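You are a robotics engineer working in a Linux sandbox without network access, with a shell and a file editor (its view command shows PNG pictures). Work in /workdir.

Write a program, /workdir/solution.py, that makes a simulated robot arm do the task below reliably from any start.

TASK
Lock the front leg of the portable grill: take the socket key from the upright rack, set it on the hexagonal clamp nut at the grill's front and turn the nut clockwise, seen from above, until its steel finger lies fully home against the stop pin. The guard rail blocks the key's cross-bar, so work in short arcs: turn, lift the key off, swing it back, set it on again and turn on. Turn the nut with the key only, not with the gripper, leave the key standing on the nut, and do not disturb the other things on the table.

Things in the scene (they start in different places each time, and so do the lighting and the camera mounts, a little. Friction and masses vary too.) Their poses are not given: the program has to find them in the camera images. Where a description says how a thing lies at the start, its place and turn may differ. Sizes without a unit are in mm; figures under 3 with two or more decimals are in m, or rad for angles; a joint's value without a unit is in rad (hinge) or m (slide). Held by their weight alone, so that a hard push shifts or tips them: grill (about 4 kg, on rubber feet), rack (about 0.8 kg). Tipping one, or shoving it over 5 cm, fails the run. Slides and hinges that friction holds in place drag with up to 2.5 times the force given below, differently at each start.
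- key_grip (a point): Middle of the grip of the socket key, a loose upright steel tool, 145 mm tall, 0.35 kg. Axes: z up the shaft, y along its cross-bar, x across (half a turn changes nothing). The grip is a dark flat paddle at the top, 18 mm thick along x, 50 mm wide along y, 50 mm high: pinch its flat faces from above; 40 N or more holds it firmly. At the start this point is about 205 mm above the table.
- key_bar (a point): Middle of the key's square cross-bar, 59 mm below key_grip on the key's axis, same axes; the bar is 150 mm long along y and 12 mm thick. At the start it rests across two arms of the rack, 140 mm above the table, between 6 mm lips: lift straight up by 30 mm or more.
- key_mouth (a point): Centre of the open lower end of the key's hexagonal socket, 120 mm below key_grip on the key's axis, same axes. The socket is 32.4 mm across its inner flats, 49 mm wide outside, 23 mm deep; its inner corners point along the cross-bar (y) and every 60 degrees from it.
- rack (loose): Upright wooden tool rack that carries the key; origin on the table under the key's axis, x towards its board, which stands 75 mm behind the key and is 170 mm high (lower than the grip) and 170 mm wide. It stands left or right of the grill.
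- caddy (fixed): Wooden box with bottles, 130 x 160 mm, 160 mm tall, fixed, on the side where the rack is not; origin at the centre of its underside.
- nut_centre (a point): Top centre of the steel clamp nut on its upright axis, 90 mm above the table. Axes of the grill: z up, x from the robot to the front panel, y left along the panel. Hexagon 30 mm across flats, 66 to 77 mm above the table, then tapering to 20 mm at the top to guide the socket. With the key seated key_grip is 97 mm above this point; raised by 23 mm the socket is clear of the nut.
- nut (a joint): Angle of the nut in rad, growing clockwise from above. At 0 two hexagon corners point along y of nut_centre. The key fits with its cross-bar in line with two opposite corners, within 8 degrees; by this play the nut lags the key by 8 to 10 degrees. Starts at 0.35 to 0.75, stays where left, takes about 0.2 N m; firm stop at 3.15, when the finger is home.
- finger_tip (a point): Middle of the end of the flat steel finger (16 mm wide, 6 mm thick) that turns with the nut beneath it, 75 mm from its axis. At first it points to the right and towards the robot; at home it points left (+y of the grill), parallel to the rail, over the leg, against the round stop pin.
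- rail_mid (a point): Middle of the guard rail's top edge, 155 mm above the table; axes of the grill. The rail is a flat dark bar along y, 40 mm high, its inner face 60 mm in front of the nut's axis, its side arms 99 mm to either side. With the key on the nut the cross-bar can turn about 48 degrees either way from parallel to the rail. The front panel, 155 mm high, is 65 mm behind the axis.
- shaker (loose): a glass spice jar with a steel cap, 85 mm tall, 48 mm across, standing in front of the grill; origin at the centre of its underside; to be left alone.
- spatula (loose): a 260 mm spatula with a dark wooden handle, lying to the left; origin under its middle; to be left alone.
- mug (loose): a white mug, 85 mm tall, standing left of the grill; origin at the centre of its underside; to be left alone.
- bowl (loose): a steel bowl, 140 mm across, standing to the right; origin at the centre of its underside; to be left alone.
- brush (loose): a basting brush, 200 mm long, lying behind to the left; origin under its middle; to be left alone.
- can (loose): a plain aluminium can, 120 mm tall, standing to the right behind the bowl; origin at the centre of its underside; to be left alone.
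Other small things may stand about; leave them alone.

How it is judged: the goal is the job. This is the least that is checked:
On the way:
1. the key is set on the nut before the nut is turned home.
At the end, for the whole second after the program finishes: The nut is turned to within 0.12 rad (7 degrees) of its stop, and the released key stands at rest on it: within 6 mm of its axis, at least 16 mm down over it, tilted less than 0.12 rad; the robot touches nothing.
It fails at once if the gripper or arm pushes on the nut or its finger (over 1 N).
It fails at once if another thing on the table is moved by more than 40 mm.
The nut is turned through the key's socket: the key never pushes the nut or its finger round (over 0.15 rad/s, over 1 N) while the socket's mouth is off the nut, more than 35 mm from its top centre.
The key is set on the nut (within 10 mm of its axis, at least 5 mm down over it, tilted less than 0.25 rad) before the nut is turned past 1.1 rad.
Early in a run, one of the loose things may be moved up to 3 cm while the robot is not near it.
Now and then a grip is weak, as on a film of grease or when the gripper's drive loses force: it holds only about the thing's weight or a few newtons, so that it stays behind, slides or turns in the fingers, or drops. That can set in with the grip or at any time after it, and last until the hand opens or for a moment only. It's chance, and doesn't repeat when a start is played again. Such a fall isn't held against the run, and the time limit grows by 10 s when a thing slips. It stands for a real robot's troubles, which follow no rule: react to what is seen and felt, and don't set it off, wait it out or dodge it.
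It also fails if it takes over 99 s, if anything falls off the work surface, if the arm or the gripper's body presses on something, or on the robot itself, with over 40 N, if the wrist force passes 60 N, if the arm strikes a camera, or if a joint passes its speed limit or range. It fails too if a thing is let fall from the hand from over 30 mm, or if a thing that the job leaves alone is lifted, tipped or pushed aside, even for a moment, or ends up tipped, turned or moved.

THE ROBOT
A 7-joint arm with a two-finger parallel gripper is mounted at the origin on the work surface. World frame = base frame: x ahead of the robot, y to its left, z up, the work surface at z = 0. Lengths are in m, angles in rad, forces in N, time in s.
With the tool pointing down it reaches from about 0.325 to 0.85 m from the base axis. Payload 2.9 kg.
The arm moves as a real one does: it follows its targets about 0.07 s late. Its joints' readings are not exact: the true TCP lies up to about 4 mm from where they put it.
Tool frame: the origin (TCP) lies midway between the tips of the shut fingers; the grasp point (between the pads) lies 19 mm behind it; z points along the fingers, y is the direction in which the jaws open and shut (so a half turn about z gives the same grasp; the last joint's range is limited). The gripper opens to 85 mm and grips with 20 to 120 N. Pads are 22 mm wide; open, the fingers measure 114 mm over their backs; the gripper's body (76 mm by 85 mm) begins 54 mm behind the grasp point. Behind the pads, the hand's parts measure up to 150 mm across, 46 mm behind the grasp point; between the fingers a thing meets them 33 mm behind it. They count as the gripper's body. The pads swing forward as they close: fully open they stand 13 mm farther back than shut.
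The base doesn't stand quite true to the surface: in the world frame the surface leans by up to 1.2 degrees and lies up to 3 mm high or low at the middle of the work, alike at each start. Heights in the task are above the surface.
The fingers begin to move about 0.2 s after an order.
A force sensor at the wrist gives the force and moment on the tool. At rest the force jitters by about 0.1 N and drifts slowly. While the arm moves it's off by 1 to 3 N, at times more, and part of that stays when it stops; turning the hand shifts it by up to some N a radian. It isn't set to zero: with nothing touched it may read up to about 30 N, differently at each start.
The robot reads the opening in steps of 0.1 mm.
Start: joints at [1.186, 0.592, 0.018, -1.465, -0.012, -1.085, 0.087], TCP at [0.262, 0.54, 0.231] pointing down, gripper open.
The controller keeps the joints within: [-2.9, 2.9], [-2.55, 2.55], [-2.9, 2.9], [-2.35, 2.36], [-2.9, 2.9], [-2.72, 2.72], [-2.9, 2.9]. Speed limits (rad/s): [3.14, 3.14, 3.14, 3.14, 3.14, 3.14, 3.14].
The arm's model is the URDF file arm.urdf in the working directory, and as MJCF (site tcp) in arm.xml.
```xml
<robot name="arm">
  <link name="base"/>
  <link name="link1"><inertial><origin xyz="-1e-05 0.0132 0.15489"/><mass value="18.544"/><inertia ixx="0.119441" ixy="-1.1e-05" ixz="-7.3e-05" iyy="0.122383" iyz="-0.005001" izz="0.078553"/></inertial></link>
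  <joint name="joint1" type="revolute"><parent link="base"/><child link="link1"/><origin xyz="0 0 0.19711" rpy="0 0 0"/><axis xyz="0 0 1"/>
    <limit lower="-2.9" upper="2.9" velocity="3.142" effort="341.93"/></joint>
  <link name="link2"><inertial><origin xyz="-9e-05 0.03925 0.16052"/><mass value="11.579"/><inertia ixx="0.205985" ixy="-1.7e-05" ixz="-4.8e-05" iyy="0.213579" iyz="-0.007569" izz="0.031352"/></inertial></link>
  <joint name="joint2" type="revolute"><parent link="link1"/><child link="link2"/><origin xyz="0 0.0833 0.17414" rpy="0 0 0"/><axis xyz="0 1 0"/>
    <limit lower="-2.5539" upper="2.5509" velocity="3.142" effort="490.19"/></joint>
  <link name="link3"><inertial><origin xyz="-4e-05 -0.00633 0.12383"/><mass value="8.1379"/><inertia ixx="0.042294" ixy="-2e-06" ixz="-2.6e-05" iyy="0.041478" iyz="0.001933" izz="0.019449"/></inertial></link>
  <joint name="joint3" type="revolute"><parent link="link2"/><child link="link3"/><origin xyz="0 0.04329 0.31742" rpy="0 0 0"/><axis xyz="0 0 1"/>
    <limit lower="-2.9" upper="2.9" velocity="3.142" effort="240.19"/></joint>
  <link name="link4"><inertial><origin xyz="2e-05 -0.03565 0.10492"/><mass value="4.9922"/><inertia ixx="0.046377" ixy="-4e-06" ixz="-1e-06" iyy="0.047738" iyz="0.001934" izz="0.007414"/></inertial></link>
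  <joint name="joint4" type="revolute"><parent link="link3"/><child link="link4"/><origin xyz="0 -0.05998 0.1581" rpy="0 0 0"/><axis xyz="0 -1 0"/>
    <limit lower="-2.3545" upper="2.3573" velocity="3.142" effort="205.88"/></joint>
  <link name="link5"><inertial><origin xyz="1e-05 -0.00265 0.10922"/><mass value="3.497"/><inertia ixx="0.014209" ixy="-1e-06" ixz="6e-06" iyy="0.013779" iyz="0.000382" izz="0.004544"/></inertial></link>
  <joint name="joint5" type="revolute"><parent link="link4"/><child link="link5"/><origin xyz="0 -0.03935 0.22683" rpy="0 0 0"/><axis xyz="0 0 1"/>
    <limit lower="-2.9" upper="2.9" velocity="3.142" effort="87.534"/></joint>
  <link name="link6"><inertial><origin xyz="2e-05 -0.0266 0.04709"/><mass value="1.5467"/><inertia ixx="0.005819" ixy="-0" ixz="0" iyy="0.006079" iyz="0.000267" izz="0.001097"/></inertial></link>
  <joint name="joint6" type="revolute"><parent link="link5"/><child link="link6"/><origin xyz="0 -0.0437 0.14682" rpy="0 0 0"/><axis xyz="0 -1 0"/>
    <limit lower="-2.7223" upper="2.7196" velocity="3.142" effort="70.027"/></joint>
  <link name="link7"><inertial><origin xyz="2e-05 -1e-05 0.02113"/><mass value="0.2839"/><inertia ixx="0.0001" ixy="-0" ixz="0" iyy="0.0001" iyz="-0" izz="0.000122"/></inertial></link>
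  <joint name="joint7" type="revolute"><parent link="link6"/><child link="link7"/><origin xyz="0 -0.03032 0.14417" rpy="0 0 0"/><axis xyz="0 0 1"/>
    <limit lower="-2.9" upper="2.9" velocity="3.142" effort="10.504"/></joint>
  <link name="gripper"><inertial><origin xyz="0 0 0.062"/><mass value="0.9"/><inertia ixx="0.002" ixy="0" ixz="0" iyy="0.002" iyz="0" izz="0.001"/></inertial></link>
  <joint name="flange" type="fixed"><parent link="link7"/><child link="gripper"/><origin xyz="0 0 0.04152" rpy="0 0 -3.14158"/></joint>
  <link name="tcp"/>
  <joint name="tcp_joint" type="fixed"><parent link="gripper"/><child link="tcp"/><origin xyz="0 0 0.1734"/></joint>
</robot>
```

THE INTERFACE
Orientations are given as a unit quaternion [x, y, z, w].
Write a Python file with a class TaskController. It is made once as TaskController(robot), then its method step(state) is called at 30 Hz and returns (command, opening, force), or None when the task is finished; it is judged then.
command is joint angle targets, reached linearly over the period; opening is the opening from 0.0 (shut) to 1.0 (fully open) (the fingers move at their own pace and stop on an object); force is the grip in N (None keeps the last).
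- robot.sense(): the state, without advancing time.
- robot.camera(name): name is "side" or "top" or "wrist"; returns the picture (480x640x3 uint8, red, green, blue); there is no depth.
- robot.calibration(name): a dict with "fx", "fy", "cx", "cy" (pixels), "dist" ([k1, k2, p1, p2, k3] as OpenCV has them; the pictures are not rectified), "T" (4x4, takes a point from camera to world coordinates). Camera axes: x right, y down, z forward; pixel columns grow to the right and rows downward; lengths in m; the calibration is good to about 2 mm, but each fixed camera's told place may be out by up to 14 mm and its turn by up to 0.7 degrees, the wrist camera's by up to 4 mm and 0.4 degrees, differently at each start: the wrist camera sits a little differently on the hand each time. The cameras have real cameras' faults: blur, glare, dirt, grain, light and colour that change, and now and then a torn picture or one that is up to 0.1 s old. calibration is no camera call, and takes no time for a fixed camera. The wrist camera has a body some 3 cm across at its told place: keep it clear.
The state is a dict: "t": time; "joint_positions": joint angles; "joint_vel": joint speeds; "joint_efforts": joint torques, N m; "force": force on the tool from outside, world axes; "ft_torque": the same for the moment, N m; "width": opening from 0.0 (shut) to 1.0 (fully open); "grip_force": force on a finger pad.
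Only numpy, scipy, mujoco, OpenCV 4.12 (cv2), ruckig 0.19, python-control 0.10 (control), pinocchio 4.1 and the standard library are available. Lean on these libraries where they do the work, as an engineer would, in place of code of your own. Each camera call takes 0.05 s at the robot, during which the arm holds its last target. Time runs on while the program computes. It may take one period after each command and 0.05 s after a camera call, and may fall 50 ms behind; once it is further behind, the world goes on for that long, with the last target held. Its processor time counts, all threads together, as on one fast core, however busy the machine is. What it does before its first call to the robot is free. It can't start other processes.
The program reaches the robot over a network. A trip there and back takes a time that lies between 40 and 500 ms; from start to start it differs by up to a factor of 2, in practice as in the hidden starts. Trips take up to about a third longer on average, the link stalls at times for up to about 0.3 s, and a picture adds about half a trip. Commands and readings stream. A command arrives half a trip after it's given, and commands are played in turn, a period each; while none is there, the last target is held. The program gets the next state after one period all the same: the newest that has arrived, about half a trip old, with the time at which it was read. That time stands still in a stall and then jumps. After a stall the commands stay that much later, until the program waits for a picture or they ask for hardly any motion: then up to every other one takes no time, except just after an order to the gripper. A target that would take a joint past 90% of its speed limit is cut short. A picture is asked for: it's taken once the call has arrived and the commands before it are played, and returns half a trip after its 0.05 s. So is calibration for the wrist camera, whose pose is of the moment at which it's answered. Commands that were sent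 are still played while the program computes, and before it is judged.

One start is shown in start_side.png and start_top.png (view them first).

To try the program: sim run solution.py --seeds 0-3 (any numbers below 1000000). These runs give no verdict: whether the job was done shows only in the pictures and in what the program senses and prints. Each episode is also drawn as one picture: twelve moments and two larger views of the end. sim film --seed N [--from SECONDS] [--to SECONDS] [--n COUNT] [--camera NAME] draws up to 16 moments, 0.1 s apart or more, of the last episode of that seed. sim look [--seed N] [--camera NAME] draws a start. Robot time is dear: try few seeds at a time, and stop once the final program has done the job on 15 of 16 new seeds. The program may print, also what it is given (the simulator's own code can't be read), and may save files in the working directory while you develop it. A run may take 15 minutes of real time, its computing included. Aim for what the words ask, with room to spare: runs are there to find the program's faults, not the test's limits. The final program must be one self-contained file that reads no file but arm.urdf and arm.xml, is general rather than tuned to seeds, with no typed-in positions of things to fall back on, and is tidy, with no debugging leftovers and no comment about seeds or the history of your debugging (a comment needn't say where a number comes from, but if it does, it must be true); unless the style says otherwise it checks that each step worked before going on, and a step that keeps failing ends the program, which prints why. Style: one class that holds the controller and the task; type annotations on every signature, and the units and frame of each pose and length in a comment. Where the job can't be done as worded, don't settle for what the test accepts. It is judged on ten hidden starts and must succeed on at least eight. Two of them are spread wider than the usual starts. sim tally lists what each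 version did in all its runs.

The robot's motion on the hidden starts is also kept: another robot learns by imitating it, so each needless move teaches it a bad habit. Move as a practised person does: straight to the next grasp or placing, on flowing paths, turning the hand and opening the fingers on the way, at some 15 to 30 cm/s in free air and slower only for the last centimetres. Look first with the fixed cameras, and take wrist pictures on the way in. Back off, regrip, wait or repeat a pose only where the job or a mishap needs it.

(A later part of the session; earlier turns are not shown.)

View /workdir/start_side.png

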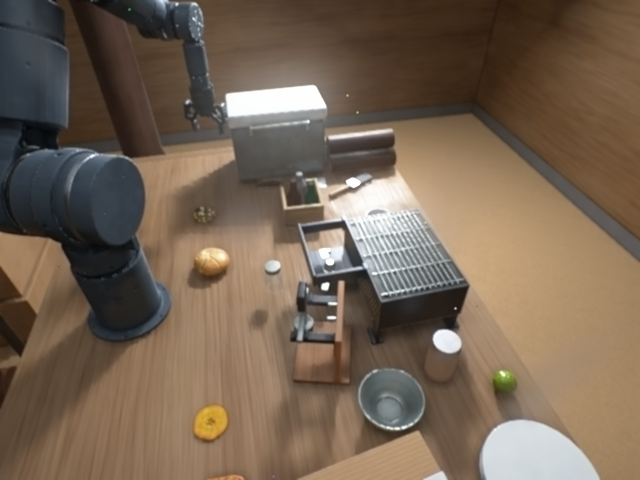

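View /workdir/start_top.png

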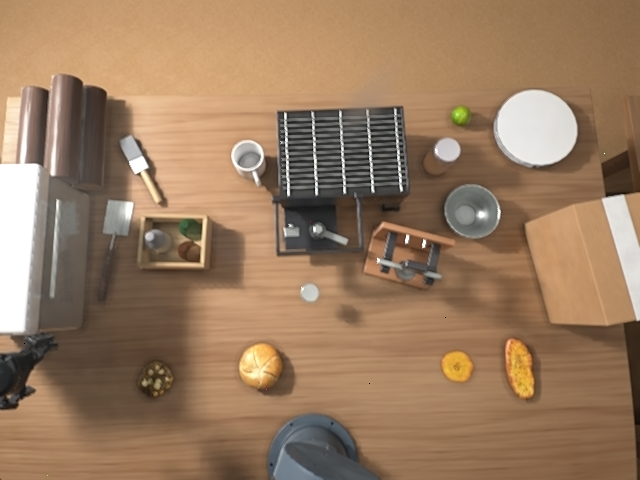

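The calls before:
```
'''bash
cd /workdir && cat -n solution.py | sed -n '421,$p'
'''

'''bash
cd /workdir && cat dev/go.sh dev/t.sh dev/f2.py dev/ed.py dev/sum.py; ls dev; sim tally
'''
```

```text
   421	        """How far (m, along its axis) the key has slid since self.paddle was taken, judged by the
   422	        paddle's upper end; None if that is no longer near its place."""
   423	        ends = self._project(view, view["tcp"] @ self.held, np.array([[0, 0.024, 0.144], [0, 0.024, 0.143]]))
   424	        column, row = np.clip(ends[0], (60, 60), (580, 420)).astype(int)
   425	        reach = 18                           # pixels
   426	        before = self.paddle[row - 22:row + 22, column - 30:column + 30]
   427	        now = view["picture"][row - 22 - reach:row + 22 + reach, column - 30 - reach:column + 30 + reach]
   428	        before, now = (cv2.GaussianBlur(np.sqrt(patch, dtype=np.float32), (0, 0), 1.2) for patch in (before, now))
   429	        _, likeness, _, place = cv2.minMaxLoc(cv2.matchTemplate(now, before, cv2.TM_CCOEFF_NORMED))
   430	        if likeness < 0.6 or abs(place[1] - reach) == reach:
   431	            return None
   432	        return 0.001 * (place[1] - reach) / (ends[0, 1] - ends[1, 1])
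   433	
   434	    def _find_grill(self, view: View, cover: Sequence[tuple[Shape, Array]]) -> Optional[Array]:
   435	        """The grill's pose in this view, if it shows. It replaces self.grill, unless that is known
   436	        better by touch and has not been shifted since."""
   437	        shape, pose = self.shapes["grill"], self.grill
   438	        reach = 0.012 if self.seat_felt else 0.06
   439	        pose = self._search(view, shape, pose, self._grid(x=(reach, 0.004), y=(reach, 0.004)), cover)[1]
   440	        grid = self._grid(x=(0.004, 0.002), y=(0.004, 0.002), rz=(0.06, 0.02))
   441	        pose, match = self._fit(view, shape, self._search(view, shape, pose, grid, cover)[1],
   442	                                (0.006, 0.03), (8, 5, 3, 2), cover)
   443	        if match < 0.5:
   444	            return None
   445	        if not self.seat_felt or np.linalg.norm(pose[:2, 3] - self.grill[:2, 3]) > 0.006:
   446	            self.grill, self.seat_felt = pose.copy(), False
   447	        return pose
   448	
   449	    def _find_finger(self, view: View, grill: Array, cover: Sequence[tuple[Shape, Array]]) -> bool:
   450	        """Update the nut's angle from its finger; False, and no change, if that doesn't show."""
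   451	        finger = self.shapes["finger"]
   452	        cover = [*cover, (self.shapes["grill"], grill), (self.shapes["over_leg"], grill)]
   453	        angles = np.arange(0.1, HOME + 0.04, 0.02)
   454	        poses = grill @ np.array([self._shift(yaw=-angle) for angle in angles])
   455	        hidden = self._hidden(view, self._apply(poses, finger["points"]).reshape(-1, 3), cover)
   456	        seen = ~hidden.reshape(len(angles), -1) & (finger["faces"][:, 1, 2] > 0)
   457	        scores = (self._edge_scores(view, finger, poses) * seen).sum(1)
   458	        best = (scores + 3.0 * (abs(angles - self.nut) < 0.25)).argmax()
   459	        pose, match = self._fit(view, finger, poses[best], (1e-5, (1e-5, 1e-5, 0.05)), (4, 2, 2), cover)
   460	        if scores[best] < 7.0 or match < 0.35:
   461	            return False
   462	        self.nut = float(angles[best] - self._vector(poses[best], pose)[5])
   463	        return True
   464	
   465	    def _find_key_on_nut(self, view: View) -> Optional[Array]:
   466	        """The pose of the key that stands on the nut, if it does; also looks at grill and finger."""
   467	        shape = self.shapes["key"]
   468	        grill = self._find_grill(view, [])
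   469	        if grill is None:
   470	            return None
   471	        key = self._on_nut(self._bar_angle(), SEATED + 0.01)
   472	        for grid in (self._grid(x=(0.003, 0.003), y=(0.003, 0.003), z=(0.012, 0.006), rz=(1.56, 0.04)),
   473	                     self._grid(x=(0.003, 0.0015), y=(0.003, 0.0015), z=(0.012, 0.003), rz=(0.03, 0.015))):
   474	            key = self._search(view, shape, key, grid)[1]
   475	        key, match = self._fit(view, shape, key, (0.004, 0.03), (6, 4, 2, 2))
   476	        if match < 0.45:
   477	            return None
   478	        self._find_finger(view, grill, [(self.shapes["key_blur"], key)])
   479	        return key
   480	
   481	    # ------------------------------------------------------------------ poses
   482	
   483	    @staticmethod
   484	    def _shift(x: float = 0.0, y: float = 0.0, z: float = 0.0, yaw: float = 0.0) -> Array:
   485	        """A displacement (m) with an anticlockwise turn about z (rad)."""
   486	        cos, sin = np.cos(yaw), np.sin(yaw)
   487	        return np.array([[cos, -sin, 0, x], [sin, cos, 0, y], [0, 0, 1, z], [0, 0, 0, 1.0]])
   488	
   489	    @staticmethod
   490	    def _matrix(vectors: Array) -> Array:
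   491	        """Displacements [..., (x, y, z in m, rotation vector in rad)] as matrices."""
   492	        matrices = np.zeros(vectors.shape[:-1] + (4, 4))
   493	        matrices[..., :3, :3] = Rotation.from_rotvec(vectors[..., 3:]).as_matrix()
   494	        matrices[..., :3, 3] = vectors[..., :3]
   495	        matrices[..., 3, 3] = 1.0
   496	        return matrices
   497	
   498	    @staticmethod
   499	    def _vector(start: Array, pose: Array) -> Array:
   500	        """The displacement (m, rad; in the frame of start) that leads from start to pose."""
   501	        relative = np.linalg.inv(start) @ pose
   502	        return np.r_[relative[:3, 3], Rotation.from_matrix(relative[:3, :3]).as_rotvec()]
   503	
   504	    @staticmethod
   505	    def _apply(poses: Array, points: Array) -> Array:
   506	        """Points (m) carried by one pose, or by each of several."""
   507	        return points @ np.swapaxes(poses[..., :3, :3], -1, -2) + poses[..., None, :3, 3]
   508	
   509	    def _between(self, start: Array, end: Array, share: float) -> Array:
   510	        """The pose that lies a share of the way from start to end."""
   511	        return start @ self._matrix(share * self._vector(start, end))
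   512	
   513	    def _pose(self, measured: bool = False) -> Array:
   514	        """The pose of the key, or of where it will be in the hand: as commanded or as last read."""
   515	        return self._tcp(self.state["joint_positions"] if measured else self.joints) @ self.held
   516	
   517	    def _height(self, measured: bool = False) -> float:
   518	        """The height of the mouth (m, grill frame)."""
   519	        return float(self._vector(self.grill, self._pose(measured))[2])
   520	
   521	    def _bar_angle(self, measured: bool = False) -> float:
   522	        """The angle of the cross-bar to the rail (rad)."""
   523	        x, y, _ = self._on_nut(0.0, 0.0)[:3, :3].T @ self._pose(measured)[:3, 1]
   524	        return float(np.arctan2(x, y))
   525	
   526	    def _on_nut(self, bar: float, height: float) -> Array:
   527	        """The key's pose on the nut's axis: bar's angle in rad, mouth's height in m (grill frame)."""
   528	        return self.grill @ self._shift(z=height, yaw=self.bar_offset - bar)
   529	
   530	    def _turned(self, angle: float, lift: float = 0.0) -> Array:
   531	        """The key's present pose, turned clockwise (rad) and raised (m) along the tool's axis.
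   532	
   533	        The pads centre the key across the jaws, so the turn's axis is only moved along them, to
   534	        where the mouth is; it is then mostly the last joint alone that moves.
   535	        """
   536	        axis = self.grasp @ self._shift(y=self.held[0, 3])
   537	        return (self._tcp(self.joints) @ axis @ self._shift(z=lift, yaw=-angle)
   538	                @ np.linalg.inv(axis) @ self.held)
   539	
   540	    def _reachable(self, key: Array) -> Array:
   541	        """The key's pose or its half turn: the camera on the left, if the last joint allows it."""
   542	        if key[1, 1] < 0:
   543	            key = key @ self._shift(yaw=np.pi)
   544	        last_joint = np.arctan2(key[1, 3], key[0, 3]) - np.arctan2(key[1, 1], key[0, 1])
   545	        return key if abs(last_joint) < 2.7 else key @ self._shift(yaw=np.pi)
   546	
   547	    def _like_hand(self, key: Array) -> Array:
   548	        """The key's pose or its half turn, whichever the hand is nearer to."""
   549	        return key if key[:3, 1] @ self._pose()[:3, 1] > 0 else key @ self._shift(yaw=np.pi)
   550	
   551	    def _around_base(self, start: Array, end: Array) -> list[Array]:
   552	        """Waypoints from start to end that keep the hand 0.4 m or more from the base axis."""
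   553	        poses = [self._between(start, end, share) for share in (0.25, 0.5, 0.75)]
   554	        for pose in poses:
   555	            pose[:2, 3] *= max(1.0, 0.4 / np.linalg.norm(pose[:2, 3]))
   556	        return poses
   557	
   558	    # ------------------------------------------------------------------ motion
   559	
   560	    def _tcp(self, joints: Array) -> Array:
   561	        """The pose of the tool at these joint angles (rad)."""
   562	        self.data.qpos[:] = joints
   563	        mujoco.mj_kinematics(self.model, self.data)
   564	        pose = np.eye(4)
   565	        pose[:3, :3] = self.data.site_xmat[0].reshape(3, 3)
   566	        pose[:3, 3] = self.data.site_xpos[0]
   567	        return pose
   568	
   569	    def _solve(self, key: Array, joints: Array) -> Array:
   570	        """Joint angles (rad) near the given ones that put the key at this pose; joint 3 rests."""
   571	        target = key @ np.linalg.inv(self.held)
   572	        jacobian = np.zeros((6, 7))
   573	        for _ in range(3):
   574	            pose = self._tcp(joints)
   575	            mujoco.mj_comPos(self.model, self.data)
   576	            mujoco.mj_jacSite(self.model, self.data, jacobian[:3], jacobian[3:], 0)
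   577	            jacobian[:, 2] = 0.0
   578	            error = np.r_[target[:3, 3] - pose[:3, 3],
   579	                          Rotation.from_matrix(target[:3, :3] @ pose[:3, :3].T).as_rotvec()]
   580	            joints = joints + jacobian.T @ np.linalg.solve(jacobian @ jacobian.T + 1e-5 * np.eye(6), error)
   581	        return joints
   582	
   583	    def _lead_friction(self, speeds: Array) -> None:
   584	        """Lead each moving joint (speeds in rad/s) by what friction would hold it back."""
   585	        wanted = (FRICTION_LAG * np.sign(speeds) - self.taken_up) * np.minimum(abs(speeds) / 0.015, 1.0)
   586	        self.lead += 0.5 * (wanted - self.lead)
   587	        if abs(speeds).max() < INTEGRATOR_SPEED and np.linalg.norm(self._load()[:3]) < INTEGRATOR_LOAD:
   588	            self.taken_up += self.lead * PERIOD / INTEGRATOR_TIME
   589	
   590	    @staticmethod
   591	    def _timing(length: float, speed: float, stages: Sequence[tuple[float, float]]) -> Array:
   592	        """Distances (m) along a path, one per period. It ends with the given slower stages, each a
   593	        length (m) and a speed (m/s)."""
   594	        legs, end, end_speed = [], length, 0.0
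   595	        for stage_length, stage_speed in [*reversed(stages), (length, speed)]:
   596	            if end > 0.002 or not legs:
   597	                legs.insert(0, (end, end_speed, stage_speed))
   598	            end, end_speed = end - stage_length, stage_speed
   599	        planner, leg, trajectory = ruckig.Ruckig(1), ruckig.InputParameter(1), ruckig.Trajectory(1)
   600	        leg.max_acceleration, leg.max_jerk = [0.8], [20.0]
   601	        distances, time = [0.0], PERIOD
   602	        for end, end_speed, top_speed in legs:
   603	            leg.target_position, leg.target_velocity, leg.max_velocity = [end], [end_speed], [top_speed]
   604	            planner.calculate(leg, trajectory)
   605	            while time < trajectory.duration:
   606	                distances.append(trajectory.at_time(time)[0][0])
   607	                time += PERIOD
   608	            time -= trajectory.duration
   609	            leg.current_position, leg.current_velocity = [end], [end_speed]
   610	        return np.array(distances + [length])
   611	
   612	    def _move(self, waypoints: Sequence[Array], speed: float = FAST,
   613	              stages: Sequence[tuple[float, float]] = (), guard: Optional[Callable[[], bool]] = None,
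   614	              comply: bool = False) -> Steps:
   615	        """Take the key's frame to the last waypoint on a curve that rounds off the others.
   616	
   617	        speed (m/s) and stages are as for _timing. With comply, the path gives way to contact.
   618	        Returns False if guard ended the move early.
   619	        """
   620	        start = self._pose()
   621	        corners = np.array([np.zeros(6)] + [self._vector(start, pose) for pose in waypoints])
   622	        degree = min(2, len(waypoints))
   623	        knots = np.r_[[0.0] * degree, np.linspace(0, 1, len(corners) - degree + 1), [1.0] * degree]
   624	        path = BSpline(knots, corners, degree)(np.linspace(0, 1, 400))
   625	        steps = np.diff(path, axis=0) * ([1.0] * 3 + [LEVER] * 3)
   626	        lengths = np.r_[0.0, np.cumsum(np.linalg.norm(steps, axis=1))]
   627	
   628	        distances = np.pad(self._timing(lengths[-1], speed, stages), 3, mode="edge")
   629	        samples = np.array([np.interp(distances, lengths, axis) for axis in path.T]).T
   630	        samples = gaussian_filter1d(samples, 1.6, axis=0, mode="nearest", radius=3)[1:]
   631	
   632	        give = np.zeros(3)                   # m, world frame
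   633	        for pose in start @ self._matrix(samples):
   634	            if guard is not None and guard():
   635	                return False
   636	            if comply:
   637	                give = np.clip(give + self._yielding() * PERIOD, -0.005, 0.005)
   638	            pose[:3, 3] += give
   639	            self.joints = self._solve(pose, self.joints)
   640	            yield
   641	        return True
   642	
   643	    def _yielding(self) -> Array:
   644	        """The velocity (m/s, world frame) with which the key gives way to more than a light force."""
   645	        side = self._side_force()
   646	        size = np.linalg.norm(side) + 1e-6
   647	        excess = np.r_[side / size * max(size - 2.5, 0.0), max(self._load()[2] - 7.0, 0.0)]
   648	        return np.clip(4e-4 * excess, -0.005, 0.005)
   649	
   650	    def _wait(self, periods: int, until: Callable[[], bool] = lambda: False) -> Steps:
   651	        """Hold still for some periods, or until a condition is met."""
   652	        for _ in range(periods):
   653	            if until():
   654	                return
   655	            yield
   656	
   657	    def _wrench(self) -> tuple[Array, Array]:
   658	        """The wrist sensor's reading (N, N m; tool frame) and the tool's rotation in the world."""
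   659	        turn = self._tcp(self.state["joint_positions"])[:3, :3]
   660	        return np.r_[turn.T @ self.state["force"], turn.T @ self.state["ft_torque"]], turn
   661	
   662	    def _tare(self) -> None:
   663	        """Take the present reading as zero."""
   664	        self.bias = self._wrench()[0]
< truncated lines 245-285 >
...rm(edge)
   706	                    count = max(round(length / gap), int(other[2] != 0))
   707	                    rows += [(origin + edge * (k + 0.5) / count, edge / length, normal, other)
   708	                             for k in range(count)]
   709	        table = np.array(rows)
   710	        return {"points": table[:, 0], "along": table[:, 1], "faces": table[:, 2:], "solids": solids}
   711	
   712	    def _build_shapes(self) -> None:
   713	        """Models in mm, from the task's figures and from measurements in wrist pictures."""
   714	        box, disc = self._box, self._disc
   715	
   716	        def key(z: float) -> list[Prism]:
   717	            """Socket, cross-bar and paddle, with the mouth at height z (mm)."""
   718	            return [disc(0, 0, 22.8, z + 29, z + 33), box(-5.4, 5.4, -74.8, 74.8, z + 55, z + 67),
   719	                    box(-8.5, 8.5, -23.7, 23.7, z + 95, z + 144.8)]
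   720	
   721	        grill = [box(-67, -60.3, -102.3, 102.3, 117.5, 155),                           # rail
   722	                 box(-60.3, 61, 95.4, 103, 120.5, 150), box(-60.3, 61, -103, -95.4, 120.5, 150),
   723	                 box(61, 73, 90, 109, 115, 155.5), box(61, 73, -109, -90, 115, 155.5),  # posts
   724	                 box(65.2, 285, -213, 90, 51, 155),                                    # fire box
   725	                 box(-45.2, 65.2, -50, 85, 55, 59), box(-11, 11, 48, 85, 59, 62),      # plate, leg
   726	                 disc(13.5, 66, 5, 62, 72, 8), disc(0, 0, 21.5, 63, 66.5)]             # pin, collar
   727	        rack = [box(75, 88.6, -85, 85, 14, 170),                                       # board
   728	                box(-23, 75, 42.7, 62.3, 127.5, 141), box(-23, 75, -62.3, -42.7, 127.5, 141)]
   729	        pads = [box(-10, 10, 42.5, 49.9, -50, -13), box(-10, 10, -49.9, -42.5, -50, -13)]
   730	        self.shapes = {"grill": self._shape(grill, 0.007), "key": self._shape(key(0), 0.004),
   731	                       "rack": self._shape(rack + key(1000 * IN_RACK), 0.007),
   732	                       "finger": self._shape([box(-7.7, 7.7, -79.5, -10, 61, 65.9)], 0.002),
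   733	                       # The key with a margin, within which its edges disturb those behind it.
   734	                       "key_blur": self._shape([disc(0, 0, 25, 0, 33), box(-7, 7, -77, 77, 55, 67),
   735	                                                box(-10, 10, -26, 26, 95, 145)], 0.02),
   736	                       # Here the leg's edges would be taken for the finger's, so they are not used.
   737	                       "over_leg": self._shape([box(-16, 16, 45, 90, 66, 67)], 0.02),
   738	                       "pads": self._shape(pads, 0.002)}
   739	
   740	    # ------------------------------------------------------------------ vision
   741	
   742	    @staticmethod
   743	    def _edge_field(image: Array, blur: float) -> Array:
   744	        """Edges of brightness and of woodiness per pixel: strength 0 to 1 times the cosine and
   745	        sine of twice their normal's angle, so that either polarity looks the same."""
   746	        total = image.sum(axis=2) + 45.0
   747	        cos = sin = 0.0
   748	        for channel in (np.log(total), 5.0 * (image[..., 0] - image[..., 2]) / total):
   749	            gx, gy = (cv2.Sobel(channel, cv2.CV_32F, *order, scale=0.125) for order in ((1, 0), (0, 1)))
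   750	            cos, sin = cos + gx * gx - gy * gy, sin + 2 * gx * gy
   751	        field = cv2.GaussianBlur(np.dstack([cos, sin]), (0, 0), 0.7)
   752	        field /= np.hypot(field[..., :1], field[..., 1:]) + 0.03 ** 2
   753	        return cv2.GaussianBlur(field, (0, 0), blur)
   754	
   755	    def _view(self, picture: Array, calibration: dict[str, Any], blur: float = 0.7,
   756	              covered: Sequence[tuple[int, int]] = ()) -> View:
   757	        """A picture made ready for fitting; covered is a polygon (pixels) to be ignored."""
   758	        image = cv2.GaussianBlur(picture.astype(np.float32), (0, 0), 0.7)
   759	        return {**calibration, "picture": picture, "image": image, "edges": self._edge_field(image, blur),
   760	                "mask": self._mask(covered)}
   761	
   762	    @staticmethod
   763	    def _mask(covered: Sequence[tuple[int, int]]) -> Array:
   764	        """True for the pixels outside the polygon and off the picture's border."""
   765	        mask = np.zeros((480, 640), np.uint8)
   766	        mask[4:-4, 4:-4] = 1
   767	        if covered:
   768	            cv2.fillPoly(mask, [np.array(covered)], 0)
   769	        return mask > 0
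   770	
   771	    def _wrist_view(self, covered: Sequence[tuple[int, int]]) -> Steps:
   772	        """Let the arm catch up with its target and return a wrist view."""
   773	        yield from self._wait(6)
   774	        picture = self.robot.camera("wrist")
   775	        self.state = self.robot.sense()
   776	        tcp = self._tcp(self.state["joint_positions"])
   777	        return self._view(picture, {**self.lens, "T": tcp @ self.mount, "tcp": tcp}, 1.8, covered)
   778	
   779	    def _project(self, view: View, poses: Array, points: Array) -> Array:
   780	        """Pixels of a model's points (m, own frame) at one pose, or at each of several."""
   781	        seen = self._apply(np.linalg.inv(view["T"]) @ poses, points)
   782	        x, y = seen[..., 0] / seen[..., 2], seen[..., 1] / seen[..., 2]
   783	        r2 = np.minimum(x * x + y * y, 1.0)
   784	        k1, k2, _, _, k3 = view["dist"]
   785	        scale = 1 + r2 * (k1 + r2 * (k2 + r2 * k3))
   786	        return np.stack([view["fx"] * x * scale + view["cx"], view["fy"] * y * scale + view["cy"]], -1)
   787	
   788	    def _edges(self, view: View, poses: Array, points: Array, along: Array) -> tuple[Array, Array]:
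   789	        """Pixels of edge points, and the edges' unit normals in the picture."""
   790	        pixels = self._project(view, poses, points)
   791	        step = self._project(view, poses, points + 0.001 * along) - pixels
   792	        return pixels, step[..., ::-1] * (-1, 1) / (np.hypot(step[..., :1], step[..., 1:]) + 1e-9)
   793	
   794	    def _hidden(self, view: View, points: Array, cover: Sequence[tuple[Shape, Array]]) -> Array:
   795	        """Which points (m, world frame) are masked, or behind one of the placed shapes."""
   796	        pixels = np.clip(self._project(view, np.eye(4), points), 0, (639, 479)).astype(int)
   797	        hidden = ~view["mask"][pixels[:, 1], pixels[:, 0]]
   798	        for shape, pose in cover:
   799	            inverse = np.linalg.inv(pose)
   800	            local, eye = self._apply(inverse, points), (inverse @ view["T"])[:3, 3]
   801	            for planes in shape["solids"]:
   802	                outside = planes[:, :3] @ local.T - planes[:, 3:] + 3e-4
   803	                slope = planes[:, :3] @ (eye - local).T + 1e-12
   804	                crossing = -outside / slope
   805	                hidden |= np.where(slope < 0, crossing, 0).max(0) < np.where(slope > 0, crossing, 1).min(0)
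   806	        return hidden
   807	
   808	    def _visible(self, view: View, shape: Shape, pose: Array,
   809	                 cover: Sequence[tuple[Shape, Array]] = ()) -> Shape:
   810	        """The points that show at this pose and lie on the silhouette of their prism."""
   811	        eye = (np.linalg.inv(pose) @ view["T"])[:3, 3]
   812	        facing = np.einsum("ijk,ik->ij", shape["faces"], eye - shape["points"])
   813	        keep = np.flatnonzero(facing[:, 0] * facing[:, 1] < 0)
   814	        keep = keep[~self._hidden(view, self._apply(pose, shape["points"][keep]), [(shape, pose), *cover])]
   815	        return {"points": shape["points"][keep], "along": shape["along"][keep]}
   816	
   817	    def _edge_scores(self, view: View, shape: Shape, poses: Array) -> Array:
   818	        """For each pose and point, from -1 to 1: is there an edge running the right way?"""
   819	        pixels, normals = self._edges(view, poses, shape["points"], shape["along"])
   820	        field = cv2.remap(view["edges"], pixels.astype(np.float32), None, cv2.INTER_LINEAR)
   821	        nx, ny = normals[..., 0], normals[..., 1]
   822	        return field[..., 0] * (nx * nx - ny * ny) + field[..., 1] * 2 * nx * ny
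   823	
   824	    def _grid(self, **ranges: tuple[float, float]) -> Array:
   825	        """Displacements on a grid: each of x, y, z (m), rx, ry, rz (rad) as (reach, step)."""
   826	        axes = [ranges.get(name, (0.0, 1.0)) for name in ("x", "y", "z", "rx", "ry", "rz")]
   827	        values = [np.arange(-reach, reach + step / 2, step) for reach, step in axes]
   828	        return self._matrix(np.stack(np.meshgrid(*values), -1).reshape(-1, 6))
   829	
   830	    def _search(self, view: View, shape: Shape, pose: Array, grid: Array,
   831	                cover: Sequence[tuple[Shape, Array]] = ()) -> tuple[float, Array]:
   832	        """The score and pose of the displacement in grid that best explains the edges."""
   833	        outline = self._visible(view, shape, pose, cover)
   834	        if len(outline["points"]) < 10:
   835	            return 0.0, pose
   836	        stride = 1 + len(outline["points"]) // 140
   837	        scores = self._edge_scores(view, {k: v[::stride] for k, v in outline.items()}, pose @ grid).mean(1)
   838	        return float(scores.max()), pose @ grid[scores.argmax()]
   839	
   840	    def _scan(self, view: View, shape: Shape, turn: float) -> list[tuple[float, Array]]:
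   841	        """Scores and poses of where a shape may stand within the arm's reach, turned
   842	        up to turn (rad): its upper edges are matched to a plan of the table at their height."""
   843	        cell, level = 0.004, 0.150           # m
   844	        xs, ys = np.arange(0.1, 1.05, cell), np.arange(-0.7, 0.7, cell)
   845	        plane = np.stack(np.meshgrid(xs, ys, [level]), -1).reshape(-1, 3)
   846	        pixels = self._project(view, np.eye(4), plane).reshape(len(ys), len(xs), 2).astype(np.float32)
   847	        plan = self._edge_field(cv2.remap(view["image"], pixels, None, cv2.INTER_LINEAR), 0.6)
   848	        top = (shape["faces"][:, 1, 2] > 0) & (abs(shape["points"][:, 2] - level) < 0.015)
   849	        margin = 100
   850	        plan = np.pad(plan, ((margin, margin), (margin, margin), (0, 0)))
   851	        yaws = np.linspace(-turn, turn, 1 + round(2 * turn / 0.085))
   852	        scores = np.zeros((len(yaws), len(ys), len(xs)), np.float32)
   853	        for score, yaw in zip(scores, yaws):
   854	            cells = np.round(self._apply(self._shift(yaw=yaw), shape["points"][top]) / cell).astype(int)
   855	            headings = 2 * (np.arctan2(shape["along"][top, 1], shape["along"][top, 0]) + yaw)
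   856	            responses: dict[float, Array] = {}
   857	            for (column, row, _), heading in zip(cells + margin, np.round(headings % (2 * np.pi), 3)):
   858	                if heading not in responses:
   859	                    responses[heading] = plan @ -np.float32([np.cos(heading), np.sin(heading)])
   860	                score += responses[heading][row:row + len(ys), column:column + len(xs)]
   861	        best = scores.max(0)
   862	        radius = np.hypot(*np.meshgrid(xs, ys))
   863	        best[(radius < 0.28) | (radius > 0.9)] = -1.0
   864	        grid = self._grid(x=(0.006, 0.003), y=(0.006, 0.003), rz=(0.06, 0.03))
   865	        found = []
   866	        for _ in range(10):
   867	            row, column = np.unravel_index(best.argmax(), best.shape)
   868	            pose = self._shift(xs[column], ys[row], 0.0, yaws[scores[:, row, column].argmax()])
   869	            found.append(self._search(view, shape, pose, grid))
   870	            cv2.circle(best, (int(column), int(row)), 5, -1.0, -1)
   871	        return found
   872	
   873	    def _fit(self, view: View, shape: Shape, start: Array, spread: tuple[Any, Any],
   874	             reaches: Sequence[int], cover: Sequence[tuple[Shape, Array]] = ()) -> tuple[Array, float]:
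   875	        """Refine a pose by drawing the shape's outline onto the nearest edges.
   876	
   877	        spread is how far start may be out in place (m) and turn (rad), about the shape's axes;
   878	        reaches are the search distances (pixels) of the rounds. Returns the pose and the share of
   879	        the outline that found an edge.
   880	        """
   881	        sigma = np.r_[np.broadcast_to(spread[0], 3), np.broadcast_to(spread[1], 3)]
   882	        nudges = np.r_[np.zeros((1, 6)), 1e-3 * np.eye(6)]
   883	        change, match = np.zeros(6), 0.0     # in units of sigma
   884	        for reach in reaches:
   885	            poses = start @ self._matrix((change + nudges) * sigma)
   886	            outline = self._visible(view, shape, poses[0], cover)
   887	            if len(outline["points"]) < 10:
   888	                return start, 0.0
   889	            pixels, normals = self._edges(view, poses, outline["points"], outline["along"])
   890	            slopes = 1e3 * ((pixels[1:] - pixels[0]) * normals[0]).sum(-1).T
   891	            offsets, found = self._nearest_edges(view, pixels[0], normals[0], reach)
   892	            update = np.zeros(6)
   893	            for _ in range(6):
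   894	                weights = found / ((reach / 2) ** 2 + 4 * (offsets - slopes @ update) ** 2)
   895	                update = np.linalg.solve(slopes.T @ (slopes * weights[:, None]) + np.eye(6),
   896	                                         slopes.T @ (weights * offsets) - change)
   897	            change += update
   898	            match = float(np.mean(found & (abs(offsets - slopes @ update) < 1.2)))
   899	        return start @ self._matrix(change * sigma), match
   900	
   901	    @staticmethod
   902	    def _nearest_edges(view: View, pixels: Array, normals: Array, reach: int) -> tuple[Array, Array]:
   903	        """The distance (pixels) along each normal to a strong near edge, and whether there is one."""
   904	        across = np.arange(-reach - 1, reach + 1.1, 0.5)
   905	        line = pixels[:, None] + normals[:, None] * across[:, None]
   906	        along = (normals[:, ::-1] * (-1, 1))[:, None]
   907	        profile = np.mean([cv2.remap(view["image"], (line + k * along).astype(np.float32), None,
   908	                                     cv2.INTER_CUBIC) for k in (-2, -1, 0, 1, 2)], axis=0)
   909	        slope = np.linalg.norm(profile[:, 2:] - profile[:, :-2], axis=2)
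   910	        before, here, after = slope[:, :-2], slope[:, 1:-1], slope[:, 2:]
   911	        peaks = here * ((here > before) & (here >= after))
   912	        across = across[2:-2]
   913	        best = np.arange(len(pixels)), (peaks * np.exp(-(across / reach) ** 2)).argmax(1)
   914	        curvature = np.minimum(before[best] - 2 * here[best] + after[best], -1e-6)
   915	        return across[best[1]] + 0.25 * (before[best] - after[best]) / curvature * (peaks[best] > 0), peaks[best] > 5.0
```

```text
#!/bin/bash
# usage: go.sh seeds [extra file]
cd /workdir; cat solution.py dev/dbg_tail.py $2 > dev/dbg.py
sim run dev/dbg.py --seeds $1 | tee dev/out.txt
python - <<'P'
import re,glob,os
t=open('/workdir/dev/out.txt').read()
for blk in re.split(r'(?m)^(?=seed \d+:)',t):
    m=re.match(r'seed (\d+):',blk); i=re.search(r' id (\d\S+)',blk)
    if m and i:
        for f in sorted(glob.glob(f'/workdir/dev/log/new_{i[1]}_*')): os.rename(f,f'/workdir/dev/log/{m[1]}.pkl')
P
t(){ (cat dev/fault.py; echo "FAULTS=$2") > dev/f.py; dev/go.sh $1 dev/f.py | grep -v "drawn\| id\|printed\|1 run"; python dev/sum.py $1; }

_B3=TaskController
class TaskController(_B3):
    def _reachable(s,key): return key if key[1,1]<0 else key@s._shift(yaw=np.pi)
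s=open('/workdir/solution.py').read()
def rep(a,b):
    global s
    assert s.count(a)==1,(s.count(a),a); s=s.replace(a,b)
def between(a,b,new):
    global s
    i=s.index(a); j=s.index(b,i); s=s[:i]+new+s[j:]
def done(): open('/workdir/solution.py','w').write(s); print('patched')
import sys; sys.path.insert(0,'/workdir/dev')
from common import *
import itertools
for s in sys.argv[1:]:
    L=pickle.load(open(f'/workdir/dev/log/{s}.pkl','rb')); g=L['log']; o=[]
    for k,grp in itertools.groupby(g,key=lambda e:[p for p in e['ph'].split('/') if p not in('_use_key','_move','_wait','_wrist_view')][:1]):
        grp=list(grp); ld=np.array([e['load'] for e in grp]); n=k[0][1:5] if k else ''
        x=f"{n}@{grp[0]['st']['t']:.1f}"
        if n=='turn': x+=f"[nut{np.degrees(grp[0]['nut']):.0f} Fz{ld[len(ld)//2,2]:.0f}/{ld[:,2].max():.0f} S{np.hypot(ld[:,3],ld[:,4]).max()/.29:.0f} T{ld[:,5].max():.2f}]"
        o.append(x)
    w=np.array([(e['st']['width']*85,e['st']['grip_force']) for e in g if any(p in e['ph'] for p in('carry','look_at','set_on','_turn','lift_off'))]).reshape(-1,2)
    mm={n:min(f[3] for f in L['fits'] if f[1]==n) for n in set(f[1] for f in L['fits'])}
    print(s,' '.join(o),'| w',w[:,0].min().round(1) if len(w) else '',w[:,0].max().round(1) if len(w) else '','gf',w[:,1].min().round() if len(w) else '',{k:round(v,2) for k,v in sorted(mm.items())},L.get('shift'),'end',round(np.degrees(g[-1]['nut']),1))
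an.py
an.txt
an2.py
an3.py
an4.py
b0.png
b1.png
ba.py
common.py
dbg.py
dbg_tail.py
ed.py
f.py
f2.py
fault.py
go.sh
held.py
id.py
log
m.png
m2.png
m3.png
out.txt
p0_1799223783.180.pkl
p0_1799223783.338.pkl
p1_0.pkl
p1_1.pkl
pad.py
plot0.png
plot1.png
plot10.png
plot11.png
plot15.png
plot16.png
plot17.png
plot18.png
plot2.png
plot3.png
plot31.png
plot4.png
plot5.png
plot6.png
plot7.png
plot8.png
plot9.png
probe0.py
probe1.py
sum.py
t.sh
thr.py
top
ttop.py
w0.png
w1.png
x1.py
x2.py
versions 1-5: 7 runs
version 6, dev/dbg.py: 1 runs, on seeds 0; peak wrist force 14 N, highest fall 0 mm, largest shift of a thing to be left alone 0 mm
version 7, dev/dbg.py: 1 runs, on seeds 0; peak wrist force 22 N, highest fall 0 mm, largest shift of a thing to be left alone 0 mm
version 8, dev/dbg.py: 2 runs, on seeds 2-3; peak wrist force 39 N, highest fall 0 mm, largest shift of a thing to be left alone 0 mm
version 9, dev/dbg.py: 4 runs, on seeds 4-7; peak wrist force 60 N, highest fall 0 mm, largest shift of a thing to be left alone 0 mm
version 10, dev/dbg.py: 7 runs, on seeds 4,8-13; peak wrist force 28 N, highest fall 0 mm, largest shift of a thing to be left alone 7 mm
version 11, dev/dbg.py: 1 runs, on seeds 14; peak wrist force 21 N, highest fall 1 mm, largest shift of a thing to be left alone 0 mm
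version 12, dev/dbg.py: 1 runs, on seeds 15; peak wrist force 49 N, highest fall 0 mm, largest shift of a thing to be left alone 0 mm
version 13, dev/dbg.py: 1 runs, on seeds 15; peak wrist force 20 N, highest fall 0 mm, largest shift of a thing to be left alone 0 mm
version 14, dev/dbg.py: 1 runs, on seeds 16; peak wrist force 14 N, highest fall 2 mm, largest shift of a thing to be left alone 0 mm
version 15, dev/dbg.py: 1 runs, on seeds 17; peak wrist force 24 N, highest fall 12 mm, largest shift of a thing to be left alone 0 mm
version 16, dev/dbg.py: 1 runs, on seeds 18; peak wrist force 65 N, highest fall 84 mm, largest shift of a thing to be left alone 0 mm
version 17, dev/dbg.py: 1 runs, on seeds 31; peak wrist force 62 N, highest fall 0 mm, largest shift of a thing to be left alone 0 mm
The program as it stands hasn't run.
```

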